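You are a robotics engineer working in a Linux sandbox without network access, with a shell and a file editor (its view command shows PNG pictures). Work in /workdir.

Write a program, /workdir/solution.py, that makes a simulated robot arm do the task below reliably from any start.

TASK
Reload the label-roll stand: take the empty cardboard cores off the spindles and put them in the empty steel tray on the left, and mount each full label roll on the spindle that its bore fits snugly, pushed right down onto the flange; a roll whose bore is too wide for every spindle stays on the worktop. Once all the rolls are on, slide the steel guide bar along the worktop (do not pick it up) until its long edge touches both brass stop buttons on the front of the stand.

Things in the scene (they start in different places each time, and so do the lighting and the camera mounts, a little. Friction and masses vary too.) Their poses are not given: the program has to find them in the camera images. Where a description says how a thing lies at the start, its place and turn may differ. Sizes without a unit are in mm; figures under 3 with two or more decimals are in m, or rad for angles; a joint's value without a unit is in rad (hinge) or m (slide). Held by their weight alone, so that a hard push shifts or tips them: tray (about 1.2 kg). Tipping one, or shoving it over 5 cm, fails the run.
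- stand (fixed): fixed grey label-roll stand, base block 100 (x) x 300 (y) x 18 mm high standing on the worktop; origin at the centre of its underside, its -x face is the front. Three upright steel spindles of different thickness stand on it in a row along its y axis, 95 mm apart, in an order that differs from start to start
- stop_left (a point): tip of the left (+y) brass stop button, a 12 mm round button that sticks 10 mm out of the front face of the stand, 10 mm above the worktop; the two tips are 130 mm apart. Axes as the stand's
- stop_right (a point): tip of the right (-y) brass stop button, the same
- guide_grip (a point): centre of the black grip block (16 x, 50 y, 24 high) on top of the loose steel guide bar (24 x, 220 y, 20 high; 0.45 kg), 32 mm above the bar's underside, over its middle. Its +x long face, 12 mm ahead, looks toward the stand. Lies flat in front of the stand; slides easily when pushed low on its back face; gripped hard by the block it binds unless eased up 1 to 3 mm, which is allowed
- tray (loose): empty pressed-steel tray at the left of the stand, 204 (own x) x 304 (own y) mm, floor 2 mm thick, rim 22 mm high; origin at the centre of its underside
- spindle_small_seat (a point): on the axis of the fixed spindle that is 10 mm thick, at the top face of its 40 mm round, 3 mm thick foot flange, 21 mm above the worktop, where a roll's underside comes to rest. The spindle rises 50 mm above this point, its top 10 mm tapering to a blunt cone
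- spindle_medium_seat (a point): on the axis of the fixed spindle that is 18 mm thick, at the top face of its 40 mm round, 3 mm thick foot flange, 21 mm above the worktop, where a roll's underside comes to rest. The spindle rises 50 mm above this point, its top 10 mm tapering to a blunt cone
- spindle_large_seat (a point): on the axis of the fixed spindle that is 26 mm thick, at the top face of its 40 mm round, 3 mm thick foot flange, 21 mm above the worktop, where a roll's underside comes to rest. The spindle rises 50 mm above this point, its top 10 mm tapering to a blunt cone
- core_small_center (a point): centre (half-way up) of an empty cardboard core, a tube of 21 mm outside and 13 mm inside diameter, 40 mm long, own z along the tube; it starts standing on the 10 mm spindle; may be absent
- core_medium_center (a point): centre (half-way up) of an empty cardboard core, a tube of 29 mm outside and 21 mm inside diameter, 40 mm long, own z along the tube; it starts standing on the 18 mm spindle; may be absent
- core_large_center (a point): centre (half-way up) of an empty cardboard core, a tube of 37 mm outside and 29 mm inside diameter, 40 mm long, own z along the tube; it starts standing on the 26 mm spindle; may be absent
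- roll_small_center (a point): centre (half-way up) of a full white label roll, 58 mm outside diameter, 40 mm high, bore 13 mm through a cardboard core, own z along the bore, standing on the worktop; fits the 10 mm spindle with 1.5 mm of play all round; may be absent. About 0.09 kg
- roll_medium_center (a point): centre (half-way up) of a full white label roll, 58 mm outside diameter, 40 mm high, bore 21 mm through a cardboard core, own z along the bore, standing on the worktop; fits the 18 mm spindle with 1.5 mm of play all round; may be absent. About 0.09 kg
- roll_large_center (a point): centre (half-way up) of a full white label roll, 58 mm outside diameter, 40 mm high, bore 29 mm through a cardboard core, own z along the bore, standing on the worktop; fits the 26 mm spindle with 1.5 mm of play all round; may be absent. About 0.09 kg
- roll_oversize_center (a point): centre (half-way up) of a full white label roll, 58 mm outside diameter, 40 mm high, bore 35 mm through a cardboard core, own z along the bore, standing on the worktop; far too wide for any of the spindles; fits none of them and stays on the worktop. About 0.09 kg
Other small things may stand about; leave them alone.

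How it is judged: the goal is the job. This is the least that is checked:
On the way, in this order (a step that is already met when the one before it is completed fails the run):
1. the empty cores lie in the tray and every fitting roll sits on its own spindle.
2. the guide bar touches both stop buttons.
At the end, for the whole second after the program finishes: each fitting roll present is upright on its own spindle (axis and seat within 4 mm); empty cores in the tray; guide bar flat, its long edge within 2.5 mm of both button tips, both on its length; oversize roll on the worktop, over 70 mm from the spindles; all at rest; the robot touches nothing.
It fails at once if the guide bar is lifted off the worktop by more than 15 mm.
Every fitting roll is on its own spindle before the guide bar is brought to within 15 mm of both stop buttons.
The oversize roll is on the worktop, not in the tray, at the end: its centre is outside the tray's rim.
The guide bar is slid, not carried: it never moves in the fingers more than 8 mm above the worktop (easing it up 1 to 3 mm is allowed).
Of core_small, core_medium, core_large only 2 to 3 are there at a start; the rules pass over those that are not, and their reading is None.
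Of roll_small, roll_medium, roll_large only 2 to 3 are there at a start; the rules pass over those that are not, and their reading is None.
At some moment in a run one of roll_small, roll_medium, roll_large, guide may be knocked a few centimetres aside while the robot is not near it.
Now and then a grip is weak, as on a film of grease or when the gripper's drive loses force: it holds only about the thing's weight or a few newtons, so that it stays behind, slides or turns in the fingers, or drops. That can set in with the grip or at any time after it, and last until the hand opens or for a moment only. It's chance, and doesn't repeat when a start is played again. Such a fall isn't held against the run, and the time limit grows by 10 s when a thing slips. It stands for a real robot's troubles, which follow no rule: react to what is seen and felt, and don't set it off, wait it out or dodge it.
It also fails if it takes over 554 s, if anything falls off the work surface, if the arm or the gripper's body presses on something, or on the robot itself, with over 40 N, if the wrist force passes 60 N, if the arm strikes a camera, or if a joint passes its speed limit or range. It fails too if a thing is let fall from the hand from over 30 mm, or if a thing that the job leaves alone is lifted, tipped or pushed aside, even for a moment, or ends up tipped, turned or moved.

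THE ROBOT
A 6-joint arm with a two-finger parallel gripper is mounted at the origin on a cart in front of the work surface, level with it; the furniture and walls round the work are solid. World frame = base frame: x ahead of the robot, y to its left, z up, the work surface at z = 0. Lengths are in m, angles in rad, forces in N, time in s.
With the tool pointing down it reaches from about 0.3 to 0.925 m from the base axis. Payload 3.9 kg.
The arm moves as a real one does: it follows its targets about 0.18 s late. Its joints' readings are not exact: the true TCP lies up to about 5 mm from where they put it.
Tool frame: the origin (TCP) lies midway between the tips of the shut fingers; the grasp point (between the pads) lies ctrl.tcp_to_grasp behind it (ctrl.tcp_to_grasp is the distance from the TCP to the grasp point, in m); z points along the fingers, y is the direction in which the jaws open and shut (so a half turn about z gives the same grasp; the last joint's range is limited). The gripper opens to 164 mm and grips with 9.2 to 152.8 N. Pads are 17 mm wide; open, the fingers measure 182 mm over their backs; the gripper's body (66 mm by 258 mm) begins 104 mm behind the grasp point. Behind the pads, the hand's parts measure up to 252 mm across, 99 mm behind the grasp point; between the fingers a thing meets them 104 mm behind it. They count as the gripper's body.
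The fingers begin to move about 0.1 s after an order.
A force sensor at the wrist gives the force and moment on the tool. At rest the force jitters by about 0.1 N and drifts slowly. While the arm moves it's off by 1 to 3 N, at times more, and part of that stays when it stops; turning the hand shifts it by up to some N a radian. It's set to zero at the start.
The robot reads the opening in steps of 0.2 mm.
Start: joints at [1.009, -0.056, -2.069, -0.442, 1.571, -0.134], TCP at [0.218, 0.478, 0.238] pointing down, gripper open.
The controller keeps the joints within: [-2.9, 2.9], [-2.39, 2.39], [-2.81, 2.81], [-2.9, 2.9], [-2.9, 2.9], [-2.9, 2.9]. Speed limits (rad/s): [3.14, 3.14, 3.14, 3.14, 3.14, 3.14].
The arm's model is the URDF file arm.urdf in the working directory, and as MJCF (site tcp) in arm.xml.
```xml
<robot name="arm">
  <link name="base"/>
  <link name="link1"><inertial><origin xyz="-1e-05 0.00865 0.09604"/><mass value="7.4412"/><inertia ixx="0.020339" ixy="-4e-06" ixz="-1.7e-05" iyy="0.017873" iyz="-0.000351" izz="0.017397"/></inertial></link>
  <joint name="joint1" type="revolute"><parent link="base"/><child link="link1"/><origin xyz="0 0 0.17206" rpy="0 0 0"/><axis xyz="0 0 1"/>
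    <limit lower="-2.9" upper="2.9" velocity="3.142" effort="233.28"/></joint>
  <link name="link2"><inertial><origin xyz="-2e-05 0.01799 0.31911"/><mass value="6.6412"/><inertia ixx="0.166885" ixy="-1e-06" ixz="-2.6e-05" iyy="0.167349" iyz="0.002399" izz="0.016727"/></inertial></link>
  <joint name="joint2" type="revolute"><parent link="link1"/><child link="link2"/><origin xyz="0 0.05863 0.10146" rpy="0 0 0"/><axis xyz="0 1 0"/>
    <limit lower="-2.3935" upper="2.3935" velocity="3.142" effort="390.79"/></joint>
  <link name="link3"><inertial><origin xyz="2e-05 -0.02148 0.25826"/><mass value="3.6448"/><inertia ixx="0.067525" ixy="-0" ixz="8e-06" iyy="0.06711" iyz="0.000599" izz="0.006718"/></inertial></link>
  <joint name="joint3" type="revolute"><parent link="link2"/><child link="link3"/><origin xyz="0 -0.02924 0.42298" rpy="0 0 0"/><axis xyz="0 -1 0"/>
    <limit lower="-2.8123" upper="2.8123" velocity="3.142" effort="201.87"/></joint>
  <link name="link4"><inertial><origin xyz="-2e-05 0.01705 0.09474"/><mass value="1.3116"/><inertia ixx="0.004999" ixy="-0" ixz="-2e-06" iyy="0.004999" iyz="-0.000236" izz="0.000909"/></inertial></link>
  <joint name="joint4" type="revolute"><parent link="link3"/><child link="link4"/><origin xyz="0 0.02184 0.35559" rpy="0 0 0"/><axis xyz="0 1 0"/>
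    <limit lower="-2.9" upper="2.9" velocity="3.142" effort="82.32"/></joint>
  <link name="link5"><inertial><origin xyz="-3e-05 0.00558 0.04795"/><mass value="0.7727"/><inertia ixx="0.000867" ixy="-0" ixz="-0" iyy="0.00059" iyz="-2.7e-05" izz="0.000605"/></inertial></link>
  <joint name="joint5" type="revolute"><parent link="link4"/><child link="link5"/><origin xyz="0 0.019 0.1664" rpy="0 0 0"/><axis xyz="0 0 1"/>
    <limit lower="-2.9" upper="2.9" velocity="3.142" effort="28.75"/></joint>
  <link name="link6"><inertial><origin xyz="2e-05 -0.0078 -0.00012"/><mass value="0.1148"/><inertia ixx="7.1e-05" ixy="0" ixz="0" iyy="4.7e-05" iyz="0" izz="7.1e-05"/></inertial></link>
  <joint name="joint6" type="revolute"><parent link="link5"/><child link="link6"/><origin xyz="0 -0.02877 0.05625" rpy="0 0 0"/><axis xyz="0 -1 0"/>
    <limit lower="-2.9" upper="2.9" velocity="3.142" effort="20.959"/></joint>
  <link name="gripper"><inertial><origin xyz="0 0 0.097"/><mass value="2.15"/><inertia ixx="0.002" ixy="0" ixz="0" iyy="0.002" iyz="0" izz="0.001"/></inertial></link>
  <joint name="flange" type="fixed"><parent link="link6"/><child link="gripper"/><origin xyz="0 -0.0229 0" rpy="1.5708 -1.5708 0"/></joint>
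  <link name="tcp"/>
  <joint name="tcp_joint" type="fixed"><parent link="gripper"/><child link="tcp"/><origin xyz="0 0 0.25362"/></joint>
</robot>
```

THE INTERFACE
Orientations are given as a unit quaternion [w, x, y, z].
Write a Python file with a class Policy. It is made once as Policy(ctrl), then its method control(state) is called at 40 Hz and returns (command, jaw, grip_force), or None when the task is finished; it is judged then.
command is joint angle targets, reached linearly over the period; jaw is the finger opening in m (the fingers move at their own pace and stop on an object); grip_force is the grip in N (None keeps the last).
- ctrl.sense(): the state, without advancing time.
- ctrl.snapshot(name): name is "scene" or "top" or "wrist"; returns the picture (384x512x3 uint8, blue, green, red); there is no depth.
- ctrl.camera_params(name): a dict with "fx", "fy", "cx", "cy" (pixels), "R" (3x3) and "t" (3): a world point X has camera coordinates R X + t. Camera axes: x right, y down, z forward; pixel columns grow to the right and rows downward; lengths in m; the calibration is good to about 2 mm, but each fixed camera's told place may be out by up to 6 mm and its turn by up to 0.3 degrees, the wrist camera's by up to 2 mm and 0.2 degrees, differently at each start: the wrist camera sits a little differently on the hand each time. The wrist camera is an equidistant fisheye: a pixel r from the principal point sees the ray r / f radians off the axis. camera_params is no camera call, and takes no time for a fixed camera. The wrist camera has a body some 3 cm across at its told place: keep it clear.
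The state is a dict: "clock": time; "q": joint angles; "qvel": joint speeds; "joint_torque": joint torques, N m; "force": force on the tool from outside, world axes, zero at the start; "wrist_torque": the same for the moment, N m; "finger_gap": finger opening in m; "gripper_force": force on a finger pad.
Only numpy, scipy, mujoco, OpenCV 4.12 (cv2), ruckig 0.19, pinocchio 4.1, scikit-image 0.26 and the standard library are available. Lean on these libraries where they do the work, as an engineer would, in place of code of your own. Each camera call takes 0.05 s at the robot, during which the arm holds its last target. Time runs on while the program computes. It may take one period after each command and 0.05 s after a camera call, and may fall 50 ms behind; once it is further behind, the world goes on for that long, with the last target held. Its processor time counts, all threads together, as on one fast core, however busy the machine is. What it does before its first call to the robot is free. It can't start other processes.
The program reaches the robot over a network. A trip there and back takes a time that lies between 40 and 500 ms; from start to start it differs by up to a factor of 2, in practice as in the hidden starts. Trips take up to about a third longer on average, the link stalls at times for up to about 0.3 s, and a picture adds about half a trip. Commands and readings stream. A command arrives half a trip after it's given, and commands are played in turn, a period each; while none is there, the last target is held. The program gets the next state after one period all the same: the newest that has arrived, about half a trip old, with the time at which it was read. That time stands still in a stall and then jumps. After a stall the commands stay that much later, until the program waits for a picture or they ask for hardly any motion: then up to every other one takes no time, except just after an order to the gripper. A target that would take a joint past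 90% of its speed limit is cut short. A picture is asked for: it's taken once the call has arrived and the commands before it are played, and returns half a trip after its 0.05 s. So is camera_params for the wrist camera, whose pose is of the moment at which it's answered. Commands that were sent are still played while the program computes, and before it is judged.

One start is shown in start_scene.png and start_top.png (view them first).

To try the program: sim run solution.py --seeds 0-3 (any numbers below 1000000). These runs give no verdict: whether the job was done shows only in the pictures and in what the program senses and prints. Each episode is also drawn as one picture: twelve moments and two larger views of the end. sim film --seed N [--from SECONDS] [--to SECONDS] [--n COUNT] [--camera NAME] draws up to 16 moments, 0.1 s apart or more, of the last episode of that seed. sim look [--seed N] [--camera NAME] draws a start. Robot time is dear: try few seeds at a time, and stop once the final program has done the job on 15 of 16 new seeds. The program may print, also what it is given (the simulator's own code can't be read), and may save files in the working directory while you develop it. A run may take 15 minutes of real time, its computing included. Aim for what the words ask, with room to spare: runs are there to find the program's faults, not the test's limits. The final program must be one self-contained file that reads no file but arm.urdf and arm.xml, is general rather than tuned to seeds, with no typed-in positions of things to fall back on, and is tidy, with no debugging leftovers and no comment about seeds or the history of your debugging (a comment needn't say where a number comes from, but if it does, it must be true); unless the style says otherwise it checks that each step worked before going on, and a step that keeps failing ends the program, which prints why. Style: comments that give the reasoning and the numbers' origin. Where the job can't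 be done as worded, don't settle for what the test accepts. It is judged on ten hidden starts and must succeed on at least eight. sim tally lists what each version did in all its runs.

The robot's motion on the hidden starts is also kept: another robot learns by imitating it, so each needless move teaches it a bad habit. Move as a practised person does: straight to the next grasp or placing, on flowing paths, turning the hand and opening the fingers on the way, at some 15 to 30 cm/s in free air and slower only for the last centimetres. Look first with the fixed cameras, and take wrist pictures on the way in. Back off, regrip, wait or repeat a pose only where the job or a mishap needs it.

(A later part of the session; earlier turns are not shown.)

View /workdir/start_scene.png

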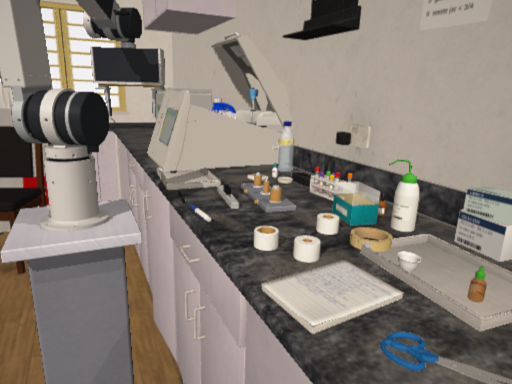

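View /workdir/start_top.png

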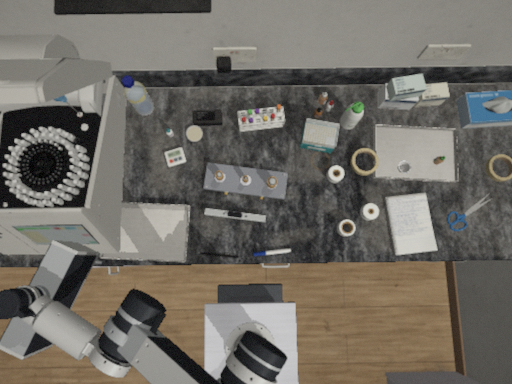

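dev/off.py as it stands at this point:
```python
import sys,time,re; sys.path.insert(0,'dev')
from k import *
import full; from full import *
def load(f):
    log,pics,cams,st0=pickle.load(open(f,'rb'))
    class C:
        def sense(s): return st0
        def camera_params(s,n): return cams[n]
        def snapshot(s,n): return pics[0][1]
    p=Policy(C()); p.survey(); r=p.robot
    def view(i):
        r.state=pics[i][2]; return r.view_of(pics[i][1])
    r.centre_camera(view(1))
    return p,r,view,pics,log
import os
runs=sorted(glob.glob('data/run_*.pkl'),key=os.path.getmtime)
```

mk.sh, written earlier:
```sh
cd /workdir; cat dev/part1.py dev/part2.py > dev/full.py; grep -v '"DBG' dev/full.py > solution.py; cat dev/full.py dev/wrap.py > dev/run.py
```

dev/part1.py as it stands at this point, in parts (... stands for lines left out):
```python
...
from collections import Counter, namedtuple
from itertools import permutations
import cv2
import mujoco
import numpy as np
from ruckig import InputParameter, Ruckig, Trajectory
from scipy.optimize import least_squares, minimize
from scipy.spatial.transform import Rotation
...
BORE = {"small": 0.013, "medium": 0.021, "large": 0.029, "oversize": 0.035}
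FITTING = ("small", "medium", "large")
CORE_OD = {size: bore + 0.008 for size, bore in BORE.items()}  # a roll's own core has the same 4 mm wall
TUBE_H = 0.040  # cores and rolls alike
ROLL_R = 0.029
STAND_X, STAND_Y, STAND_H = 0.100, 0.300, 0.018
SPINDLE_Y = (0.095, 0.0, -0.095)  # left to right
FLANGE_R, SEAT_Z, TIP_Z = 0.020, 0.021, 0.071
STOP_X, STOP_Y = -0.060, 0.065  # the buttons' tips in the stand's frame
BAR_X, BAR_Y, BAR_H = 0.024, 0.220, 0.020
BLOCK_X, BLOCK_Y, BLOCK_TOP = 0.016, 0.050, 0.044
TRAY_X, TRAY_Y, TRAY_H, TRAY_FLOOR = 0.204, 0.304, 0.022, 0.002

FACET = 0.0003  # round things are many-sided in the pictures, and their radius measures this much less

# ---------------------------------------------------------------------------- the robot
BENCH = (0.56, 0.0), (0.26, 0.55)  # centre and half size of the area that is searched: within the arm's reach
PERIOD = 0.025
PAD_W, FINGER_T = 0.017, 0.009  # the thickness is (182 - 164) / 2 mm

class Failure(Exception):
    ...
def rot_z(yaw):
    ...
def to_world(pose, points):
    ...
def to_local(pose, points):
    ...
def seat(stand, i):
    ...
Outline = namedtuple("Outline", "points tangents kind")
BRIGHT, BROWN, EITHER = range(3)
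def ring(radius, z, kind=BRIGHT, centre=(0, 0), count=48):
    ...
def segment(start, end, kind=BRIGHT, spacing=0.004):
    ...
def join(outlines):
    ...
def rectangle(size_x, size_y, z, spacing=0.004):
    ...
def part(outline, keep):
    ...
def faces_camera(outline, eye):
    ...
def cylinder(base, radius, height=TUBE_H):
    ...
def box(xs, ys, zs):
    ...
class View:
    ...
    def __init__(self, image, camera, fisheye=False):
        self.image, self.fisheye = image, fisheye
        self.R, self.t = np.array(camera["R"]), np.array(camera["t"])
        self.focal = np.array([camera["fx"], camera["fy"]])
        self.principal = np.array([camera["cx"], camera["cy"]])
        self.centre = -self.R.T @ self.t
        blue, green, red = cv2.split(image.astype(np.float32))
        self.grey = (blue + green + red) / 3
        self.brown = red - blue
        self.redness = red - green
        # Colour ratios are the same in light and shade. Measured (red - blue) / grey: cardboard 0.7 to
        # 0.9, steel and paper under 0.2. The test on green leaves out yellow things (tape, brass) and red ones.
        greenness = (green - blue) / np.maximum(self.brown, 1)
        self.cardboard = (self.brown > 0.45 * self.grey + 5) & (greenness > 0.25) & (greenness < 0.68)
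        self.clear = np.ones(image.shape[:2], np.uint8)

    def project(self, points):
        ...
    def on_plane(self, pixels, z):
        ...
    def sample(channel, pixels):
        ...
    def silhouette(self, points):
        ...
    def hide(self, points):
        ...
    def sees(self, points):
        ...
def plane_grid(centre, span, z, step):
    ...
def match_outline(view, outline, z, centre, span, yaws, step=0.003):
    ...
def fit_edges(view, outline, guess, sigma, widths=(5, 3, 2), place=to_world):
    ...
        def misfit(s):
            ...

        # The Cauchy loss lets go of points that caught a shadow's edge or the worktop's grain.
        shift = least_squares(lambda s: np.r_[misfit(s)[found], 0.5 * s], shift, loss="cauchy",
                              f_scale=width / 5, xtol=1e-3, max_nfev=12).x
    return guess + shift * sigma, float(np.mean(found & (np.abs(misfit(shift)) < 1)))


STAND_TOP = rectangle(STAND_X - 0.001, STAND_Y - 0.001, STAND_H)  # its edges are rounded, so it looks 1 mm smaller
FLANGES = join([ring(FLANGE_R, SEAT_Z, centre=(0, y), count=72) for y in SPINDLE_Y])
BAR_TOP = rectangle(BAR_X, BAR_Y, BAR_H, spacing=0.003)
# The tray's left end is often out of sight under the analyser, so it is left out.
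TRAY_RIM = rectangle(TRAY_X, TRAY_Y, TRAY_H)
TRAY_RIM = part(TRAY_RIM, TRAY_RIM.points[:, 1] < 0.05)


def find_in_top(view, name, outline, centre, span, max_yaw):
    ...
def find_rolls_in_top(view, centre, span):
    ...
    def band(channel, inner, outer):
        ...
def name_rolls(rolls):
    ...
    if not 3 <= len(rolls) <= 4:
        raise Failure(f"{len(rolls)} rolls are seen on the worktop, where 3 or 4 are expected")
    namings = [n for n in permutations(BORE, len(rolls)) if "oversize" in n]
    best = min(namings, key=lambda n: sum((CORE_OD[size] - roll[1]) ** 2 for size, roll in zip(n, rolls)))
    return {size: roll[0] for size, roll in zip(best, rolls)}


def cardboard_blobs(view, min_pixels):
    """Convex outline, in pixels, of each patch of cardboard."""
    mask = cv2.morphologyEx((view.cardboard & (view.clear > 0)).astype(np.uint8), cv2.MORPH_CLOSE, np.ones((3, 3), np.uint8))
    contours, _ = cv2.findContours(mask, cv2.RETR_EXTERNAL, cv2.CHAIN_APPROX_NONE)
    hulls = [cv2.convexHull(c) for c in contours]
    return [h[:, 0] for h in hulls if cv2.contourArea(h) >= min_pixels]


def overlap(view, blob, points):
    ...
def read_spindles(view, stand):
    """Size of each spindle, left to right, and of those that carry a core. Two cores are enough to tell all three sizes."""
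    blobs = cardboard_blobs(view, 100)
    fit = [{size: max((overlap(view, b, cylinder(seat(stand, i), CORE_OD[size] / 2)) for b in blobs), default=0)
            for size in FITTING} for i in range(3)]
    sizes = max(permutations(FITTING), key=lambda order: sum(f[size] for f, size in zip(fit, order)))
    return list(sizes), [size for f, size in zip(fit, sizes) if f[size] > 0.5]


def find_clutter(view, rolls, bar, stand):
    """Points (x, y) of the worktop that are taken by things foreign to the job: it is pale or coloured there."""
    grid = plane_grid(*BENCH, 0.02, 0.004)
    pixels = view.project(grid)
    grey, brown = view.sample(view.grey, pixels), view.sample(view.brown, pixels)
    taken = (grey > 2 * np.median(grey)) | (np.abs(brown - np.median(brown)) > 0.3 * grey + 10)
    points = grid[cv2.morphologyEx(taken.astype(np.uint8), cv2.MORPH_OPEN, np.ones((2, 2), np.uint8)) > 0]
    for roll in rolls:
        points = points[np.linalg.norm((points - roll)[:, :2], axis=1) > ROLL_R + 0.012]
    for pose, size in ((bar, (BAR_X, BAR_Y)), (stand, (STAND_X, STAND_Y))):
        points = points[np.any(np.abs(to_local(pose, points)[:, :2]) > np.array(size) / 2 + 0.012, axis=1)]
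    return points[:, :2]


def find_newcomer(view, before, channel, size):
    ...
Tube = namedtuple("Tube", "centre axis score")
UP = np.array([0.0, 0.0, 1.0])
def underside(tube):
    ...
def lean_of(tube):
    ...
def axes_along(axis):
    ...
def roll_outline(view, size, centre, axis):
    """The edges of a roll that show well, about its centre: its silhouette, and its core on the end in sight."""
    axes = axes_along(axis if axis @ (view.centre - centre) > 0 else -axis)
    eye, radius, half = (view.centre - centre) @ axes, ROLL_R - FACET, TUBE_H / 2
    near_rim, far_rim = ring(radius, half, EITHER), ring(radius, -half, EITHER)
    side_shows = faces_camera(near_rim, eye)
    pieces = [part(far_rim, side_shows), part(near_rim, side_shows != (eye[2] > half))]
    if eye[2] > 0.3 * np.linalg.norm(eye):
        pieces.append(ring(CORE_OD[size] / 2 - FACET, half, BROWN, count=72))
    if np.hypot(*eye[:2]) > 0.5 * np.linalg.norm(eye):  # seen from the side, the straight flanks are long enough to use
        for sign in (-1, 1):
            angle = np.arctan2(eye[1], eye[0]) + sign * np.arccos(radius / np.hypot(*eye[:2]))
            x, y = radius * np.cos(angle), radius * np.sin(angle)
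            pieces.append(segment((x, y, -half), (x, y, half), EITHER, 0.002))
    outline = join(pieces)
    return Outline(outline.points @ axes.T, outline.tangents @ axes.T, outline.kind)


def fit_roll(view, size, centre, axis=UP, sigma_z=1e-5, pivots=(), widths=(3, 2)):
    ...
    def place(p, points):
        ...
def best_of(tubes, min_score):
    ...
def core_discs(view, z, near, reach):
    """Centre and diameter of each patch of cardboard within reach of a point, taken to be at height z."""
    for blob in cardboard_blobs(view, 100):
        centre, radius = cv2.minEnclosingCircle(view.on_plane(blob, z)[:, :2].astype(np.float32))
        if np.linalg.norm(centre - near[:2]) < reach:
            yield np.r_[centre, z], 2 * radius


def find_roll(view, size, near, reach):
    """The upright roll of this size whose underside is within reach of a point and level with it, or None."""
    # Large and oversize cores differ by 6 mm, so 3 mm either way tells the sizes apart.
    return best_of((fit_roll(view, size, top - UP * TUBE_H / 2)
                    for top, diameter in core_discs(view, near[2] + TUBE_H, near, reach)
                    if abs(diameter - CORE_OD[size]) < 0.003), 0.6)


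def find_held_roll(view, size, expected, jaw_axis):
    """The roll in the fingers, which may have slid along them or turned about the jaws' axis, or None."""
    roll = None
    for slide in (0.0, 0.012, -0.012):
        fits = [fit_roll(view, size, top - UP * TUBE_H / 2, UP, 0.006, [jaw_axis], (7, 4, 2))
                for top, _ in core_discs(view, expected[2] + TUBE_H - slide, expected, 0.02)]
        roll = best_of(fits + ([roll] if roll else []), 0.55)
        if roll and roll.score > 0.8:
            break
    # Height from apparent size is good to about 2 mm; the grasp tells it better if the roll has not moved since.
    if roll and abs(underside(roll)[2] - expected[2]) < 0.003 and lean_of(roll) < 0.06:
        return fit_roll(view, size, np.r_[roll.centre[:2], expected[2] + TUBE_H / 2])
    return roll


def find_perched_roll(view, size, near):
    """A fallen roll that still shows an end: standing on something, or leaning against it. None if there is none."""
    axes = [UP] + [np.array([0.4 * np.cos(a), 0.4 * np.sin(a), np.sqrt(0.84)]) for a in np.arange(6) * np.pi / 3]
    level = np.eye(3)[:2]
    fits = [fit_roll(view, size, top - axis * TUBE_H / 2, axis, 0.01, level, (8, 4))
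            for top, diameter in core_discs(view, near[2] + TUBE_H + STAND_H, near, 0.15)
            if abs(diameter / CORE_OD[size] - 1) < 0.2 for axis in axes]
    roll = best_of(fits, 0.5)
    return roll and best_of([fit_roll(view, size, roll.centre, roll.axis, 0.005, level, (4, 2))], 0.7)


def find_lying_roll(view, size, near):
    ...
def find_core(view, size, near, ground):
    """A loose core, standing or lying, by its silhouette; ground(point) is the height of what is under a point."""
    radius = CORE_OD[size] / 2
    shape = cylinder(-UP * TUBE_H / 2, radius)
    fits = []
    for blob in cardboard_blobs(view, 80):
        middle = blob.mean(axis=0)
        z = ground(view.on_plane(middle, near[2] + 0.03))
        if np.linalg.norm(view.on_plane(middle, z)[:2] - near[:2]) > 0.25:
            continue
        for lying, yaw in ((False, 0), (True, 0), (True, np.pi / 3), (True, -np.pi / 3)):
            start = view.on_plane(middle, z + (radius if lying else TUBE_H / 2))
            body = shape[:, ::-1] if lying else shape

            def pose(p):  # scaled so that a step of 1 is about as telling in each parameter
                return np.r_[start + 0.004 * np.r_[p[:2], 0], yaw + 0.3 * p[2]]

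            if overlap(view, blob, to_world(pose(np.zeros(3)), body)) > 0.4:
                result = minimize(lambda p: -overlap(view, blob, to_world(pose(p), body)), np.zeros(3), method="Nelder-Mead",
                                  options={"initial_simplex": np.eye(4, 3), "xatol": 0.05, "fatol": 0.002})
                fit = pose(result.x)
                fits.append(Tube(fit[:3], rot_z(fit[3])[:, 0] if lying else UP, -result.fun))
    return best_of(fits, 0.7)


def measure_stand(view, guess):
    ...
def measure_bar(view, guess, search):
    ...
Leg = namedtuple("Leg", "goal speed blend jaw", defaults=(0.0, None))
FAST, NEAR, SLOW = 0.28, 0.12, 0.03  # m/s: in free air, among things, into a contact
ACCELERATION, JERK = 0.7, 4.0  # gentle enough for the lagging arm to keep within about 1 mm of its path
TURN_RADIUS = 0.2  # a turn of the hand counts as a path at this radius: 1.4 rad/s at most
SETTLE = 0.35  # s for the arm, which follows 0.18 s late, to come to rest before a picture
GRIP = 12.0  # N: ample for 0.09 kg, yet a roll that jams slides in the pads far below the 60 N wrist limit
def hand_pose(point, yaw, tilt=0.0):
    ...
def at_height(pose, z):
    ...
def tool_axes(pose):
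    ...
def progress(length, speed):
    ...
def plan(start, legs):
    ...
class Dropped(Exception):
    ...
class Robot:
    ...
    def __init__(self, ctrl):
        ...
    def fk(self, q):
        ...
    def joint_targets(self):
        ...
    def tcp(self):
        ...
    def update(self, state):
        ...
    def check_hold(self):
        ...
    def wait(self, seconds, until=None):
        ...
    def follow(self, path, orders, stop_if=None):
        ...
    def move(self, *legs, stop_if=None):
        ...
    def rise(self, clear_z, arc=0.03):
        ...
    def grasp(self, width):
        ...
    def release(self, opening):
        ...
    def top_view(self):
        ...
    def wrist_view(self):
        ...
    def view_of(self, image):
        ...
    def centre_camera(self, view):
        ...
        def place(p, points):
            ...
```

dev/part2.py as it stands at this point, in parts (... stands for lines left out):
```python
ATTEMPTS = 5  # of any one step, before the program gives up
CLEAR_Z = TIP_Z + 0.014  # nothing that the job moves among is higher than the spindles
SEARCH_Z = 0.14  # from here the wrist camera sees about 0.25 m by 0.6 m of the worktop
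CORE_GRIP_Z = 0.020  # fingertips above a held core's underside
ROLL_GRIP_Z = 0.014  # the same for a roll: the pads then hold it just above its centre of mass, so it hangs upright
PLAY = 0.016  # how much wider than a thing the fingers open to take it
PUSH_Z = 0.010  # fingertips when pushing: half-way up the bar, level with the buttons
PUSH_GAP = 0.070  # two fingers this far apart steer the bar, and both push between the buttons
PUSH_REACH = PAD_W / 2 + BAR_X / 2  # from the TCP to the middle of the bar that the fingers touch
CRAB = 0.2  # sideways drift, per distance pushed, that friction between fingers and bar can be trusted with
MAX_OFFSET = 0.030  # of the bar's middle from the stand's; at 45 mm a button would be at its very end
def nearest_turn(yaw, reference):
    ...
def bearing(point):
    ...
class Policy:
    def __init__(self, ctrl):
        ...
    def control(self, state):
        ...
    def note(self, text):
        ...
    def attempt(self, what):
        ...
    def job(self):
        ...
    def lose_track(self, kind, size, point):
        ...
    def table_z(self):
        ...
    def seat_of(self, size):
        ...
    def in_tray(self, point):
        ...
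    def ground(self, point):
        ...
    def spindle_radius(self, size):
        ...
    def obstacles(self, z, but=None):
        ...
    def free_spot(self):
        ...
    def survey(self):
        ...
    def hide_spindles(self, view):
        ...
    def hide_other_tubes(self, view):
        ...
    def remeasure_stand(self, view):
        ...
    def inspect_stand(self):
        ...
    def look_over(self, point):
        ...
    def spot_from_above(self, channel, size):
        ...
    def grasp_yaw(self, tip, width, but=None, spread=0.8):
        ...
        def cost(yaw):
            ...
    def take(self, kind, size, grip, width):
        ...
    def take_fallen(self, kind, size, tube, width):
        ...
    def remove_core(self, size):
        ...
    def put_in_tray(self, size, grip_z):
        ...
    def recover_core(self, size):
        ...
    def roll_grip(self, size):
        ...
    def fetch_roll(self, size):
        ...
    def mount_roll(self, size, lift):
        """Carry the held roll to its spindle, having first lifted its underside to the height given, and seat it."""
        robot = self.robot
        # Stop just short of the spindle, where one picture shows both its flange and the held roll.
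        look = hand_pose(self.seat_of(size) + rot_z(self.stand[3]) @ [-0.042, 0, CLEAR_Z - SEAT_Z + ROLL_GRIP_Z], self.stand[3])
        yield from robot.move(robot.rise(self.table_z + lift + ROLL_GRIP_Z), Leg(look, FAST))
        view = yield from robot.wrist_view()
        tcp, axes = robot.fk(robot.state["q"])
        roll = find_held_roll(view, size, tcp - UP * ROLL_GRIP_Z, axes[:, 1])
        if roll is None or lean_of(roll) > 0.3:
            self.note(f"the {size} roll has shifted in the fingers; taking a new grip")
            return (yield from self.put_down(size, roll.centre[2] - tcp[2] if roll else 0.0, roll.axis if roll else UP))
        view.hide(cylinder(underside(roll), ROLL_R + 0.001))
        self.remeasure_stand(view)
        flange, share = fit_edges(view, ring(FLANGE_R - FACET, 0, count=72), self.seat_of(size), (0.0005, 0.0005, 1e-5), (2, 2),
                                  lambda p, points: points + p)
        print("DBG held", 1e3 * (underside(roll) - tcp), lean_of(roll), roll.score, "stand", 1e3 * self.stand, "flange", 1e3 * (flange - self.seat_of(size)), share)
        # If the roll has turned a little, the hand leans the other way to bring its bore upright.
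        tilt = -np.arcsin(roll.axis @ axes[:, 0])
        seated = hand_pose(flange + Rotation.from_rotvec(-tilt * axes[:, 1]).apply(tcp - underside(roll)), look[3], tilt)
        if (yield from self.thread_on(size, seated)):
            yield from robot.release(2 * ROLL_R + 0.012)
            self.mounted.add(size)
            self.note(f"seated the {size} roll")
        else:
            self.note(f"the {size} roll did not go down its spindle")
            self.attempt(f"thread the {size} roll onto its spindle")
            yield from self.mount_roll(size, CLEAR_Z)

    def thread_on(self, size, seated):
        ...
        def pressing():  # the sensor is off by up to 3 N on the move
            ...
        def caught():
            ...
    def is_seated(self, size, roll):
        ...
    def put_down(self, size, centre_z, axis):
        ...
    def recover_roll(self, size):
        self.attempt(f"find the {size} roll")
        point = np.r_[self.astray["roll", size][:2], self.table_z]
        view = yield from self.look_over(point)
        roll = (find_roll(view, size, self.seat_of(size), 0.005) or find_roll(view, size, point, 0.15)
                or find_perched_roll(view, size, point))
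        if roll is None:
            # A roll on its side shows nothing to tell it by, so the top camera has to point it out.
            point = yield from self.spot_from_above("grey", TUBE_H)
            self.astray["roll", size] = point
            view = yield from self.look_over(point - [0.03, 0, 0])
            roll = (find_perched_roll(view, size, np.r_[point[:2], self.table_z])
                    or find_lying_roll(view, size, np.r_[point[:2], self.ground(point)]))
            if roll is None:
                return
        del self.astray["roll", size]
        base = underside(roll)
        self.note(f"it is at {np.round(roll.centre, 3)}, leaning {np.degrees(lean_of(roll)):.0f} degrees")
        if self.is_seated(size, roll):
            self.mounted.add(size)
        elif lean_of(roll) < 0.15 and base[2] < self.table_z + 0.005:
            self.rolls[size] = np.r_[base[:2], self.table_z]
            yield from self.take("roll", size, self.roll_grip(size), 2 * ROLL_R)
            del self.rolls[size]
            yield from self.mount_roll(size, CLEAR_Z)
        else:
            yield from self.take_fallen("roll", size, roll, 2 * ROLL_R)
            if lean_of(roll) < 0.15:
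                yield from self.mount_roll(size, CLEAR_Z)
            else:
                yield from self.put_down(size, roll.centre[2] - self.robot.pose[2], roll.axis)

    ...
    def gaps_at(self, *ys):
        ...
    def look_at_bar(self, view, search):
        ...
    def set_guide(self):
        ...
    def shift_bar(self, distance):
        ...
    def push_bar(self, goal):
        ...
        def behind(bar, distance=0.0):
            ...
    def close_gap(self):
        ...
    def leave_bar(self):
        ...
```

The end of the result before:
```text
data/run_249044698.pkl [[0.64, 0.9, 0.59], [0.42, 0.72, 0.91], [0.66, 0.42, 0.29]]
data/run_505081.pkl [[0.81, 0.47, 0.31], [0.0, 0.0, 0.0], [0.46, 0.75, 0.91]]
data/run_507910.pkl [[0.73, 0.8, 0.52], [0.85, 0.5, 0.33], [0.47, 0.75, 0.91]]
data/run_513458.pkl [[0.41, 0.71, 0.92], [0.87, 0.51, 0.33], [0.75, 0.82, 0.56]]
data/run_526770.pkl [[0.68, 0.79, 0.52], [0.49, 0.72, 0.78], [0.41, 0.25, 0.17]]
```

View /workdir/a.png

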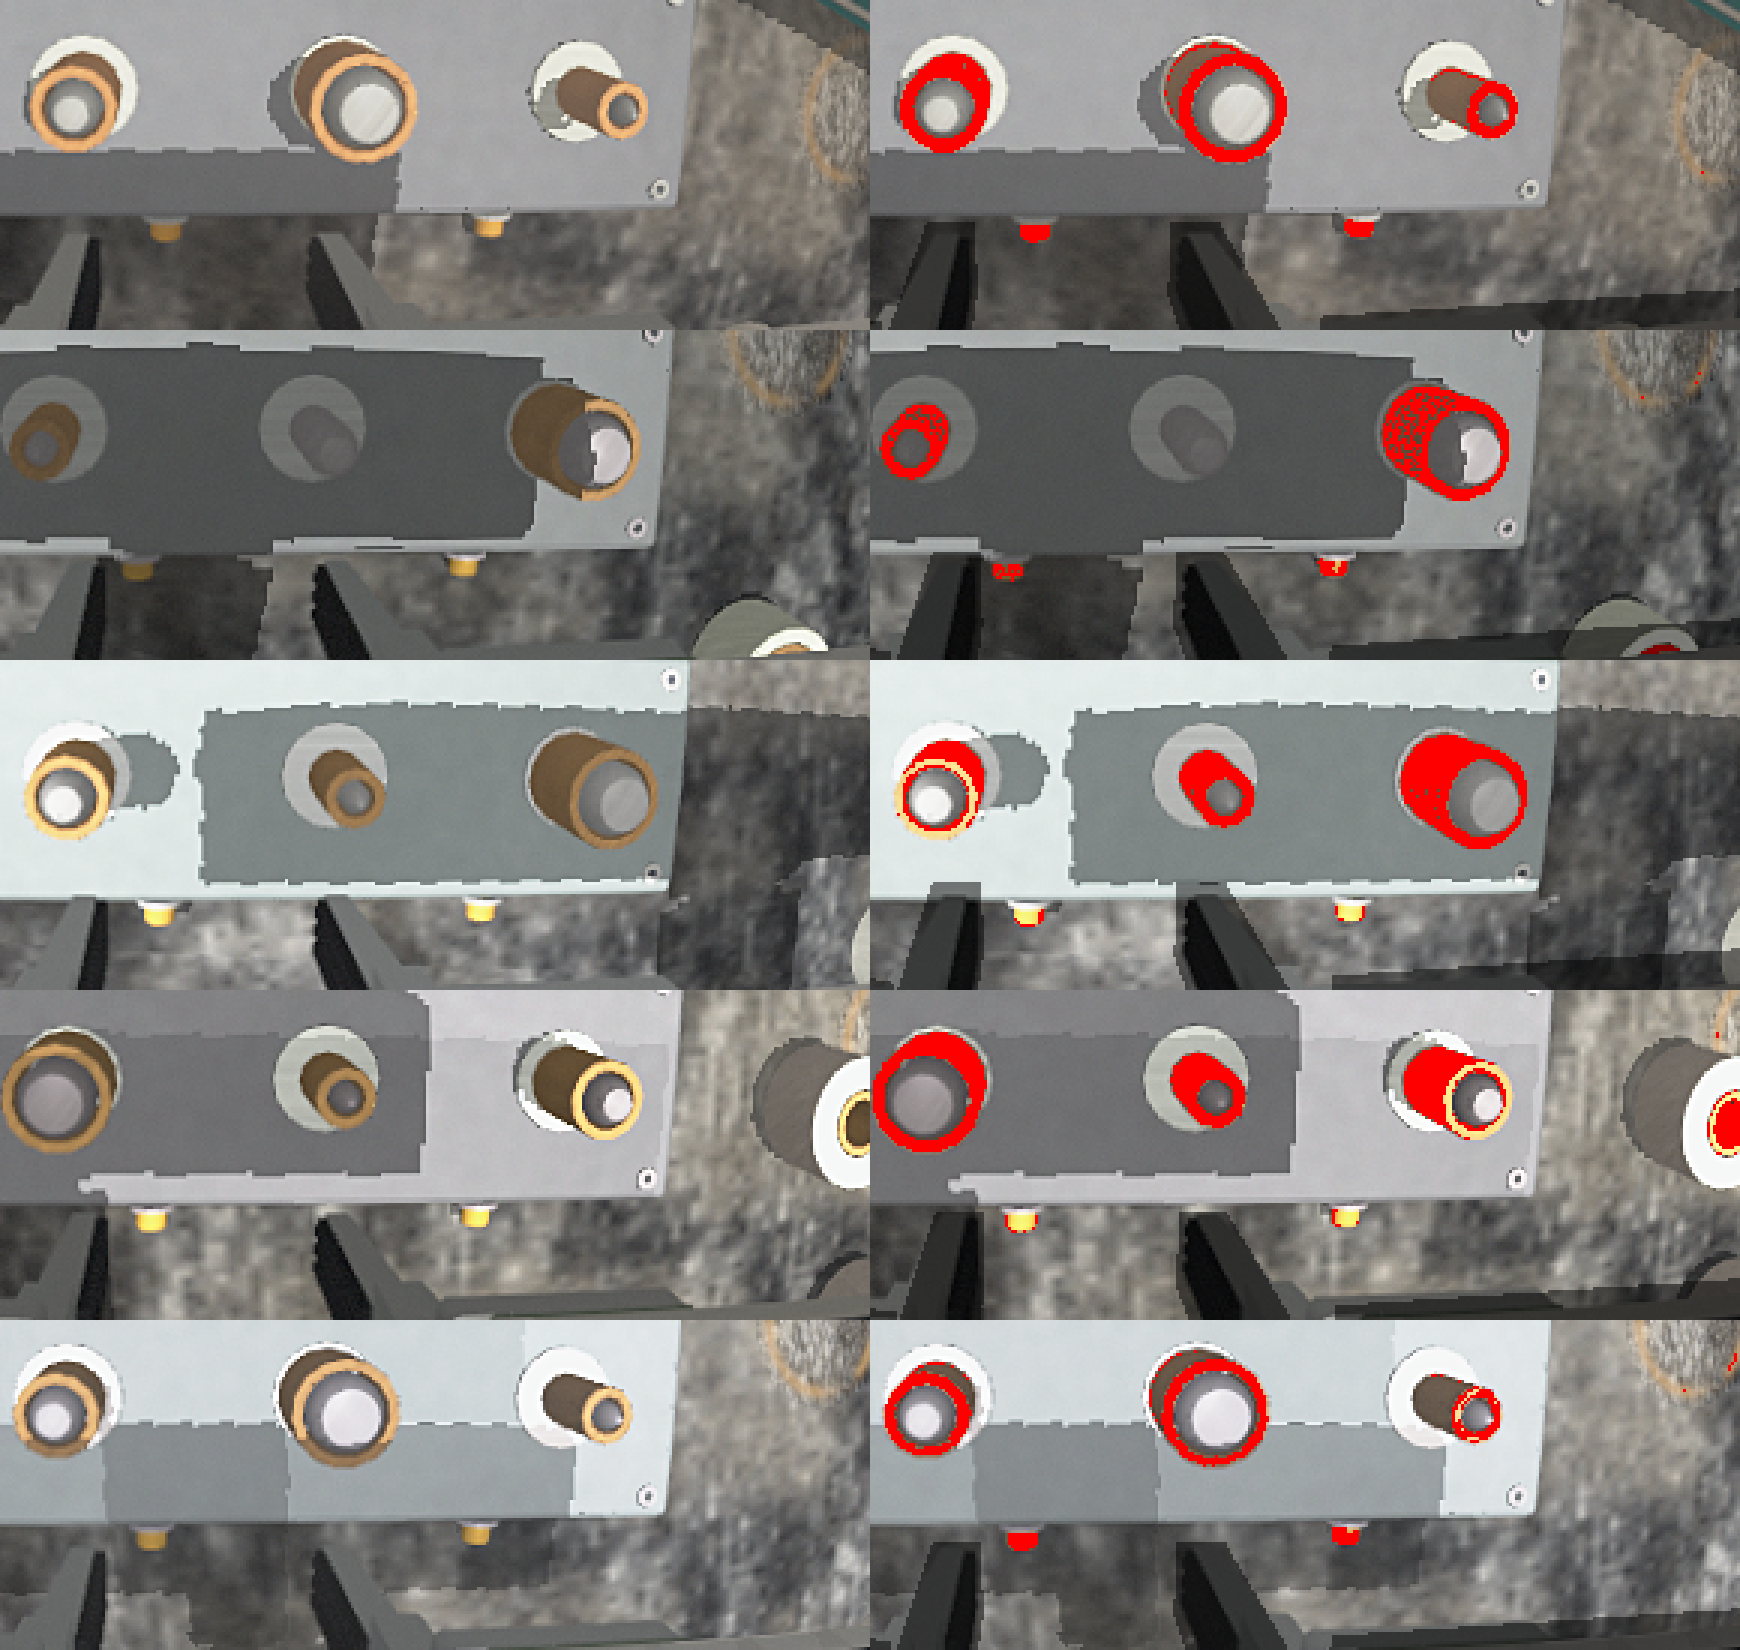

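```bash
cd /workdir; cat > dev/t5.py <<'E'
from off import *
for f in runs:
    p,r,view,pics,log=load(f); v=view(1)
    g,_=match_outline(v,STAND_TOP,0.,p.stand[:2],(.025,.025),p.stand[3]+np.arange(-2,3)*.015,.002); st=measure_stand(v,g)
    ratio=v.brown/(v.grey+10)
    sz,_=read_spindles(v,st); out=[]
    for i in range(3):
        m=v.silhouette(cylinder(seat(st,i),CORE_OD[sz[i]]/2-.002))&~v.silhouette(cylinder(seat(st,i)+[0,0,.04],BORE[sz[i]]/2+.002,.01))
        out.append(np.percentile(ratio[m],[5,50]).round(2))
    print(f,out,'table',np.percentile(ratio[60:130,150:400],[50,90]).round(2))
    # lens: one stand pose, many pictures
    vs=[]
    for i,(n,im,s,_) in enumerate(pics):
        if n!='wrist': continue
        v=view(i); tcp=r.tcp
        if abs(to_local(st,tcp)[1])>.11 or len(vs)>5: continue
        for j in range(3): v.hide(cylinder(seat(st,j),.031 if i>1 else .02,.045))
        if s['finger_gap']>.055 and s['finger_gap']<.06: v.hide(cylinder(tcp-[0,0,.014],.031))
        f0=v.focal.copy(); o=[]
        for k in (1,.99):
            v.focal=f0*k; q,sh=fit_edges(v,join([STAND_TOP,FLANGES]),st,(.004,.004,.004,.02),(7,4,2,2)); o.append((1e3*q).round(1))
        vs.append(1); print('   ',(1e3*to_local(st,tcp)).round(0),*o,round(sh,2))
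E
python3 dev/t5.py
```

```text
data/run_249044698.pkl [array([0.46, 0.53]), array([0.37, 0.42]), array([0.32, 0.38])] table [0.08 0.11]
    [-26.  55. 137.] [630.5  -7.7  -7.4 136.9] [631.4  -7.7  -3.4 137.2] 0.84
    [-42.  95.  99.] [630.4  -7.1  -7.9 138.6] [631.3  -7.   -4.6 139.4] 0.94
    [-42.   0. 100.] [630.4  -6.3  -6.9 138.9] [631.2  -6.2  -3.4 138.7] 0.91
    [-42. -94.  99.] [630.7  -5.5  -6.5 137.5] [631.5  -5.3  -2.9 136.9] 0.93
    [-142.   17.  125.] [630.3  -6.3  -7.7 137.7] [631.2  -6.3  -3.7 138. ] 0.88
    [-101.   10.    9.] [630.7  -6.4  -6.3 136.8] [631.3  -6.3  -3.6 137.1] 0.93
data/run_505081.pkl [array([0.43, 0.47]), array([-0.01,  0.01]), array([0.43, 0.47])] table [0.02 0.06]
    [-23.  43. 135.] [607.5 -45.8  -6.   25.9] [608.4 -45.9  -2.   26.1] 0.81
    [-42.  95.  98.] [607.3 -45.8  -6.3  27.2] [608.2 -45.8  -2.8  27.6] 0.94
    [-42.  -0.  98.] [607.5 -45.3  -5.8  26.6] [608.3 -45.3  -2.3  26.6] 0.89
    [-140.  -21.  130.] [608.  -45.3  -6.5  25.5] [608.9 -45.2  -2.6  25.2] 0.89
    [-100.   26.    9.] [607.9 -45.8  -5.5  25.9] [608.5 -45.7  -3.   26.1] 0.89
    [-102.   26.   85.] [607.6 -46.   -5.5  26.9] [608.4 -46.   -2.   27.1] 0.95
data/run_507910.pkl [array([0.48, 0.54]), array([0.47, 0.52]), array([0.45, 0.5 ])] table [0.03 0.06]
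    [-16.  51. 137.] [ 592.6   24.    -7.6 -121.7] [ 593.5   23.8   -3.8 -121.7] 0.82
    [-42.  -0.  98.] [ 592.8   26.2   -8.4 -122.6] [ 593.6   26.3   -5.3 -122.6] 0.92
    [-42. -93.  99.] [ 592.8   24.6   -9.  -120.9] [ 593.6   24.6   -5.4 -121.9] 0.94
    [-138.   -3.  131.] [ 592.7   24.6   -8.4 -122.8] [ 593.6   24.5   -4.5 -122.9] 0.92
    [-100.    2.    6.] [ 592.9   24.7   -6.6 -123.1] [ 593.6   24.8   -4.1 -122.9] 0.95
    [-101.    2.   84.] [ 592.9   24.8   -7.5 -121.9] [ 593.8   24.9   -4.5 -122. ] 0.89
data/run_513458.pkl [array([0.5 , 0.57]), array([0.5 , 0.54]), array([0.4 , 0.53])] table [0.07 0.1 ]
    [-26.  48. 139.] [656.1  21.9  -8.8 -64.6] [657.1  21.7  -4.8 -64.4] 0.84
    [-42.  -0.  98.] [656.4  23.1  -8.2 -64.4] [657.1  23.3  -5.4 -64.4] 0.86
    [-42.   1.  99.] [656.2  23.1  -9.  -63.6] [657.   23.3  -6.1 -63.5] 0.89
    [-42.   1. 100.] [656.3  22.8  -8.3 -64.8] [657.1  22.8  -4.9 -64.7] 0.9
    [-42.   1.  99.] [656.2  22.6  -8.1 -63.7] [657.   23.1  -5.9 -63.7] 0.85
    [-42.   1. 100.] [656.3  22.9  -8.4 -64.9] [657.1  23.6  -6.3 -65.2] 0.88
data/run_526770.pkl [array([0.27, 0.38]), array([0.28, 0.34]), array([0.16, 0.26])] table [0.02 0.05]
    [-30.  48. 139.] [ 653.   -25.8   -9.2 -122.8] [ 653.9  -26.1   -5.2 -122.6] 0.93
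    [-42.  -0.  99.] [ 653.   -24.5   -8.5 -121.6] [ 653.8  -24.6   -5.1 -121.7] 0.96
    [-42. -94. 100.] [ 653.3  -23.6   -8.5 -121.5] [ 654.1  -23.7   -5.1 -122.2] 0.94
    [-42. -93. 101.] [ 652.9  -24.    -7.8 -121.1] [ 653.7  -24.    -4.  -122. ] 0.96
    [-42. -93. 101.] [ 653.4  -23.3   -8.5 -121.7] [ 654.2  -23.5   -5.4 -122.4] 0.94
    [-42. -92. 101.] [ 652.7  -24.1   -8.1 -122.3] [ 653.6  -24.    -4.5 -123. ] 0.97
```

```bash
cd /workdir; cat > dev/t6.py <<'E'
from off import *
for f in runs:
    p,r,view,pics,log=load(f); v=view(1)
    g,_=match_outline(v,STAND_TOP,0.,p.stand[:2],(.025,.025),p.stand[3]+np.arange(-2,3)*.015,.002); st=measure_stand(v,g)
    sz,cs=read_spindles(v,st)
    for i,(n,im,s,_) in list(enumerate(pics))[1:4:2]:
        v=view(i); tcp=r.tcp
        for j in range(3): v.hide(cylinder(seat(st,j),CORE_OD[sz[j]]/2+.001 if i==1 or f[-7:]=='770.pkl' else BORE[sz[j]]/2,.045))
        if i>1: v.hide(cylinder(tcp-[0,0,.014],.031))
        pl=lambda q,P: to_world(q,P+q[4]*(P-np.c_[0*P[:,0],np.round(P[:,1]/.095)*.095,P[:,2]]))
        q,sh=fit_edges(v,FLANGES,np.r_[st,0],(.004,.004,.004,.02,.03),(3,2,2),pl)
        b,_=fit_edges(v,STAND_TOP,st,(.004,.004,.004,.02),(3,2,2))
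        print(f,i,'flanges',(1e3*q).round(1),round(sh,2),'base',(1e3*b).round(1))
E
python3 dev/t6.py
```

```text
data/run_249044698.pkl 1 flanges [630.8  -7.8  -3.6 136.8 -23.1] 0.74 base [630.5  -7.7  -7.4 136.9]
data/run_249044698.pkl 3 flanges [630.6  -7.2  -3.5 138.5 -22.1] 0.88 base [630.5  -7.4  -6.8 139.2]
data/run_505081.pkl 1 flanges [607.8 -46.2  -3.5  26.2 -15.1] 0.76 base [607.5 -45.8  -6.   25.8]
data/run_505081.pkl 3 flanges [607.6 -46.   -3.   27.7 -25.3] 0.85 base [607.4 -46.2  -6.2  27.3]
data/run_507910.pkl 1 flanges [ 593.1   24.    -2.3 -126.2  -26.3] 0.73 base [ 592.6   24.    -7.6 -121.7]
data/run_507910.pkl 3 flanges [ 593.1   25.3   -3.2 -123.   -24.1] 0.93 base [ 592.8   25.7   -7.5 -122.4]
data/run_513458.pkl 1 flanges [656.3  21.7  -5.9 -65.  -20.7] 0.56 base [656.1  21.9  -8.7 -64.6]
data/run_513458.pkl 3 flanges [656.7  22.8  -3.9 -63.3 -24. ] 0.86 base [656.4  22.9  -8.  -64.4]
data/run_526770.pkl 1 flanges [ 653.2  -25.7   -5.2 -123.   -22.7] 0.71 base [ 653.   -25.8   -9.2 -122.8]
data/run_526770.pkl 3 flanges [ 653.3  -24.7   -4.2 -122.2  -27.9] 0.55 base [ 653.   -24.5   -8.5 -121.7]
```

```bash
cd /workdir; python3 - <<'E'
s=open('dev/part1.py').read()
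def rep(a,b):
    global s
    assert a in s,a
    s=s.replace(a,b)
rep("STAND_TOP = rectangle(STAND_X - 0.001, STAND_Y - 0.001, STAND_H)  # its edges are rounded, so it looks 1 mm smaller",
    "STAND_TOP = rectangle(STAND_X - 0.003, STAND_Y - 0.004, STAND_H)  # its edges are rounded: it measures this much less")
rep("FLANGES = join([ring(FLANGE_R, SEAT_Z","FLANGES = join([ring(FLANGE_R - FACET, SEAT_Z")
rep("FACET = 0.0003","FACET = 0.0004")
a=s.index("        # Colour ratios are the same"); b=s.index("        self.clear = np.ones")
s=s[:a]+'''        # A colour ratio is much the same in light and shade. The upper half of a picture is mostly
        # grey worktop, so its median is the tint of the light.
        ratio = self.brown / (self.grey + 10)
        self.tan = ratio - np.median(ratio[:len(ratio) // 2:4, ::4])
'''+s[b:]
a=s.index("def cardboard_blobs"); b=s.index("    contours, _")
s=s[:a]+'''def cardboard_blobs(view, min_tan=0.27):
    """Convex outline, in pixels, of each patch of cardboard.

    Measured tan: over 0.4 on a core's end, 0.2 to 0.5 on its side, under 0.15 on paper, steel and worktop.
    """
    mask = ((view.tan > min_tan) & (view.clear > 0)).astype(np.uint8)
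    mask = cv2.morphologyEx(mask, cv2.MORPH_CLOSE, np.ones((3, 3), np.uint8))
'''+s[b:]
rep("if cv2.contourArea(h) >= min_pixels]","if cv2.contourArea(h) >= 120]  # the small core's end covers over 200 pixels")
a=s.index("    blobs = cardboard_blobs(view, 100)\n    fit = "); b=s.index("def find_clutter")
s=s[:a]+'''    blobs, widths = cardboard_blobs(view), []
    for i in range(3):
        # Across the line of sight a core is as wide whether or not its dim side is part of the blob.
        top = seat(stand, i) + [0, 0, TUBE_H]
        across = np.cross(top - view.centre, [0, 0, 1])
        outlines = [view.on_plane(blob, top[2]) for blob in blobs]
        widths.append(max((np.ptp(o @ across) / np.linalg.norm(across) for o in outlines
                           if np.linalg.norm(o.mean(axis=0) - top) < 0.022), default=None))
    sizes = min(permutations(FITTING), key=lambda order: sum((w - CORE_OD[size]) ** 2 for w, size in zip(widths, order) if w))
    print("DBG widths", [w and round(1e3 * w, 1) for w in widths])
    return list(sizes), [size for w, size in zip(widths, sizes) if w]


'''+s[b:]
rep("in cardboard_blobs(view, 100):","in cardboard_blobs(view):")
rep("    for blob in cardboard_blobs(view, 80):","    for blob in cardboard_blobs(view) + cardboard_blobs(view, 0.16):")
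rep("part(near_rim, side_shows != (eye[2] > half))]","part(near_rim, side_shows | (eye[2] > half))]")
rep("about its centre: its silhouette, and its core on the end in sight.","about its centre: its silhouette, and the rim and core of the end in sight.")
a=s.index("def find_held_roll"); b=s.index("def find_perched_roll")
s=s[:a]+'''def find_held_roll(view, size, expected, jaw_axis):
    """The roll in the fingers, which may have slid along them. None if it has turned, or is not to be made out."""
    def fit(slide, sigma_z):
        return [fit_roll(view, size, top - UP * TUBE_H / 2, sigma_z=sigma_z, widths=(4, 2))
                for top, _ in core_discs(view, expected[2] + TUBE_H - slide, expected, 0.02)]

    # The camera looks along the fingers at a slant, so a slide also shows as a shift of 0.4 times as much.
    roll = best_of(fit(0.0, 1e-5), 0.55)
    print("DBG  fixed", roll and (1e3 * (underside(roll) - expected), roll.score))
    if roll is None or np.linalg.norm(underside(roll) - expected) > 0.0015:
        roll = best_of([tube for slide in (0.0, 0.008, 0.016, -0.008) for tube in fit(slide, 0.005)], 0.55)
    turned = roll and lean_of(fit_roll(view, size, roll.centre, pivots=[jaw_axis])) > 0.08
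    return None if turned else roll


'''+s[b:]
open('dev/part1.py','w').write(s)

s=open('dev/part2.py').read()
rep('''        if roll is None or lean_of(roll) > 0.3:''','''        if roll is None:''')
rep("self.put_down(size, roll.centre[2] - tcp[2] if roll else 0.0, roll.axis if roll else UP))","self.put_down(size, TUBE_H / 2 - ROLL_GRIP_Z, UP))")
a=s.index("        # If the roll has turned a little"); b=s.index("        if (yield from self.thread_on")
s=s[:a]+"        seated = hand_pose(flange + tcp - underside(roll), look[3])\n"+s[b:]
open('dev/part2.py','w').write(s)
E
sh dev/mk.sh; cat > dev/t7.py <<'E'
from off import *
for f in runs:
    p,r,view,pics,log=load(f); v=view(1)
    g,_=match_outline(v,STAND_TOP,0.,p.stand[:2],(.025,.025),p.stand[3]+np.arange(-2,3)*.015,.002); st=measure_stand(v,g)
    sz,cs=read_spindles(v,st); print(f,sz,cs,1e3*st)
    for i,(n,im,s,_) in list(enumerate(pics))[2:]:
        if n!='wrist': continue
        v=view(i); tcp,ax=r.fk(s['q'])
        if .055<s['finger_gap']<.059:
            size=sz[int(np.argmin(np.abs(to_local(st,tcp)[1]-np.array(SPINDLE_Y))))]
            ro=find_held_roll(v,size,tcp-UP*.014,ax[:,1])
            if ro:
                a=fit_roll(v,size,ro.centre,sigma_z=.005); b=fit_roll(v,size,ro.centre,pivots=[ax[:,1]])
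                print('   held',size,(1e3*(underside(ro)-tcp)).round(1),'free',(1e3*(underside(a)-tcp)).round(1),round(a.score,2),'lean %.3f'%lean_of(b))
            else: print('   held none',i)
        else:
            for size in BORE:
                for z,nm in((0,'table'),(.021,'seat')):
                    ro=find_roll(v,size,np.r_[tcp[:2],st[2]],.15) if z==0 else size in sz and find_roll(v,size,seat(st,sz.index(size)),.005)
                    if ro: a=fit_roll(v,size,ro.centre,sigma_z=.005); print('     ',i,nm,size,round(ro.score,2),'dz %.1f'%(1e3*(a.centre-ro.centre)[2]),['%.1f'%(1e3*(d-CORE_OD[size])) for _,d in core_discs(v,ro.centre[2]+.02,ro.centre,.01)])
E
python3 dev/t7.py
```

```text
DBG widths [np.float64(27.4), np.float64(35.7), np.float64(19.8)]
data/run_249044698.pkl ['medium', 'large', 'small'] ['medium', 'large', 'small'] [631.1748  -7.2777  -2.6906 136.1296]
      2 table small 0.98 dz -2.6 ['-0.3']
      2 table medium 0.97 dz -2.3 ['-0.5']
DBG  fixed (array([-0.65  , -0.3313,  0.0002]), 0.9052631578947369)
   held medium [ -0.6  -0.3 -14. ] free [ -0.   -0.2 -11.9] 0.91 lean 0.006
      4 table large 0.99 dz -1.7 ['-0.4']
DBG  fixed (array([-0.0584, -0.1804,  0.0001]), 0.9325842696629213)
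   held large [ -0.1  -0.2 -14. ] free [  0.   -0.2 -13.7] 0.91 lean 0.012
      6 table small 0.96 dz -2.5 ['-0.5']
DBG  fixed (array([-0.0402, -0.1571,  0.0002]), 0.9166666666666666)
   held small [ -0.   -0.2 -14. ] free [  0.6  -0.  -12. ] 0.9 lean 0.010
      8 seat small 0.99 dz -3.7 ['-0.4']
      8 seat medium 0.98 dz -2.6 ['-0.3']
      8 seat large 0.97 dz -3.0 ['-0.3']
      9 seat small 0.88 dz -2.3 ['-0.1']
      9 seat medium 0.99 dz -1.1 ['0.2']
      9 seat large 0.99 dz -1.7 ['-0.2']
      10 seat small 0.99 dz -2.6 ['-0.1']
      10 seat medium 0.98 dz -1.7 ['-0.2']
      10 seat large 1.0 dz -2.0 ['-0.4']
DBG widths [np.float64(19.5), None, np.float64(35.6)]
data/run_505081.pkl ['small', 'medium', 'large'] ['small', 'large'] [608.0315 -45.929   -2.6755  26.1761]
      2 table small 0.95 dz -0.9 ['-0.7']
      2 table medium 0.95 dz -1.6 ['-0.6']
DBG  fixed (array([-0.3021, -0.1014,  0.0001]), 0.8796296296296297)
   held small [ -0.3  -0.1 -14. ] free [  0.   -0.1 -13. ] 0.87 lean 0.010
      4 table medium 0.97 dz -0.8 ['-0.6']
      4 table oversize 0.99 dz -0.3 ['-0.3']
DBG  fixed (array([-0.1774, -0.1445,  0.0001]), 0.8842105263157894)
   held medium [ -0.2  -0.1 -14. ] free [ -0.   -0.1 -13.4] 0.9 lean 0.012
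      6 seat small 0.95 dz -0.0 ['0.1']
      6 seat medium 0.95 dz -1.9 ['-0.3']
      7 seat small 0.93 dz -0.4 ['0.0']
      7 seat medium 0.95 dz -1.4 ['-0.3']
      8 seat small 0.95 dz -0.7 ['-0.2']
      8 seat medium 0.91 dz -2.1 ['-0.2']
DBG widths [np.float64(26.8), np.float64(19.4), np.float64(35.5)]
data/run_507910.pkl ['medium', 'small', 'large'] ['medium', 'small', 'large'] [ 593.4801   24.1572   -2.8351 -122.2022]
      2 table small 0.99 dz -2.8 ['-0.5']
      2 table large 1.0 dz -2.3 ['-0.2']
      2 table oversize 0.97 dz -2.5 ['-0.6']
DBG  fixed (array([-0.8274, -0.2706,  0.0002]), 0.7272727272727273)
   held small [ -0.8  -0.3 -14. ] free [ -0.3  -0.3 -12.3] 0.71 lean 0.004
      4 table large 0.99 dz -2.1 ['-0.5']
DBG  fixed (array([-0.3131, -0.3989,  0.0002]), 0.7840909090909091)
   held large [ -0.3  -0.4 -14. ] free [  0.2  -0.4 -12.4] 0.78 lean 0.002
      6 seat small 0.96 dz -3.8 ['-0.3']
      6 seat large 0.99 dz -3.3 ['-0.3']
      7 seat small 0.9 dz -2.3 ['-0.2']
      7 seat large 0.94 dz -1.7 ['-0.1']
      8 seat small 1.0 dz -3.2 ['-0.3']
      8 seat large 0.99 dz -2.4 ['0.0']
DBG widths [np.float64(35.7), np.float64(19.0), np.float64(27.9)]
data/run_513458.pkl ['large', 'small', 'medium'] ['large', 'small', 'medium'] [656.8612  22.0992  -4.3648 -65.0929]
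      2 table small 0.98 dz -2.4 ['-0.4']
      2 table medium 0.94 dz -0.5 ['0.0']
DBG  fixed (array([-0.9396,  0.0458,  0.0002]), 0.7129629629629629)
   held small [ -0.9   0.  -14. ] free [ -0.1   0.1 -11.4] 0.7 lean 0.004
DBG  fixed None
   held none 4
      9 table small 0.97 dz -2.2 ['-0.2']
DBG  fixed (array([-0.4249,  0.014 ,  0.0002]), 0.7523809523809524)
   held small [ -0.4   0.  -14. ] free [  0.1   0.1 -12.3] 0.74 lean 0.004
DBG  fixed None
   held none 11
      16 table small 0.96 dz -2.0 ['-0.3']
DBG  fixed (array([-0.5423, -0.0119,  0.0002]), 0.7428571428571429)
   held small [ -0.5  -0.  -14. ] free [  0.1   0.  -12.2] 0.73 lean 0.003
DBG  fixed None
   held none 18
DBG widths [np.float64(27.1), np.float64(35.0), np.float64(19.5)]
data/run_526770.pkl ['medium', 'large', 'small'] ['medium', 'large', 'small'] [ 653.6853  -25.4185   -4.7123 -123.8547]
      2 table small 0.98 dz -1.5 ['-0.1']
      2 table large 0.93 dz -2.5 ['-0.6']
DBG  fixed (array([-0.4987, -0.06  ,  0.0002]), 0.7888888888888889)
   held large [ -0.5  -0.1 -14. ] free [ -0.1  -0.  -12.5] 0.81 lean 0.002
      4 table small 0.92 dz -1.9 ['-0.5']
      4 table oversize 0.95 dz -3.6 ['-1.7']
DBG  fixed (array([-0.3679, -0.0826,  0.0003]), 0.7685185185185185)
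   held small [ -0.4  -0.1 -14. ] free [  0.2  -0.1 -12.3] 0.77 lean 0.001
DBG  fixed None
   held none 6
      8 seat large 0.85 dz 3.0 ['-0.9']
      8 table oversize 1.0 dz -1.5 ['-0.5']
      10 table oversize 0.99 dz -1.0 ['-0.1']
      11 table small 0.98 dz -2.3 ['-0.5']
DBG  fixed (array([-0.2006,  0.1015, -0.    ]), 0.7685185185185185)
   held small [ -0.2   0.1 -14. ] free [ -0.2   0.1 -14. ] 0.77 lean 0.000
DBG  fixed None
   held none 13
      14 table small 0.99 dz -2.3 ['-0.4']
DBG  fixed (array([-0.0991, -0.0176,  0.0002]), 0.7870370370370371)
   held small [ -0.1  -0.  -14. ] free [  0.4  -0.  -12.7] 0.79 lean 0.003
DBG  fixed None
   held none 16
      17 table small 0.99 dz -2.3 ['-0.5']
      17 table oversize 0.85 dz -3.9 ['-2.4']
DBG  fixed (array([ 0.139 , -0.0381,  0.0002]), 0.7962962962962963)
   held small [  0.1  -0.  -14. ] free [  0.6  -0.  -12.6] 0.8 lean 0.005
DBG  fixed None
   held none 19
      20 table small 0.99 dz -2.5 ['-0.3']
```

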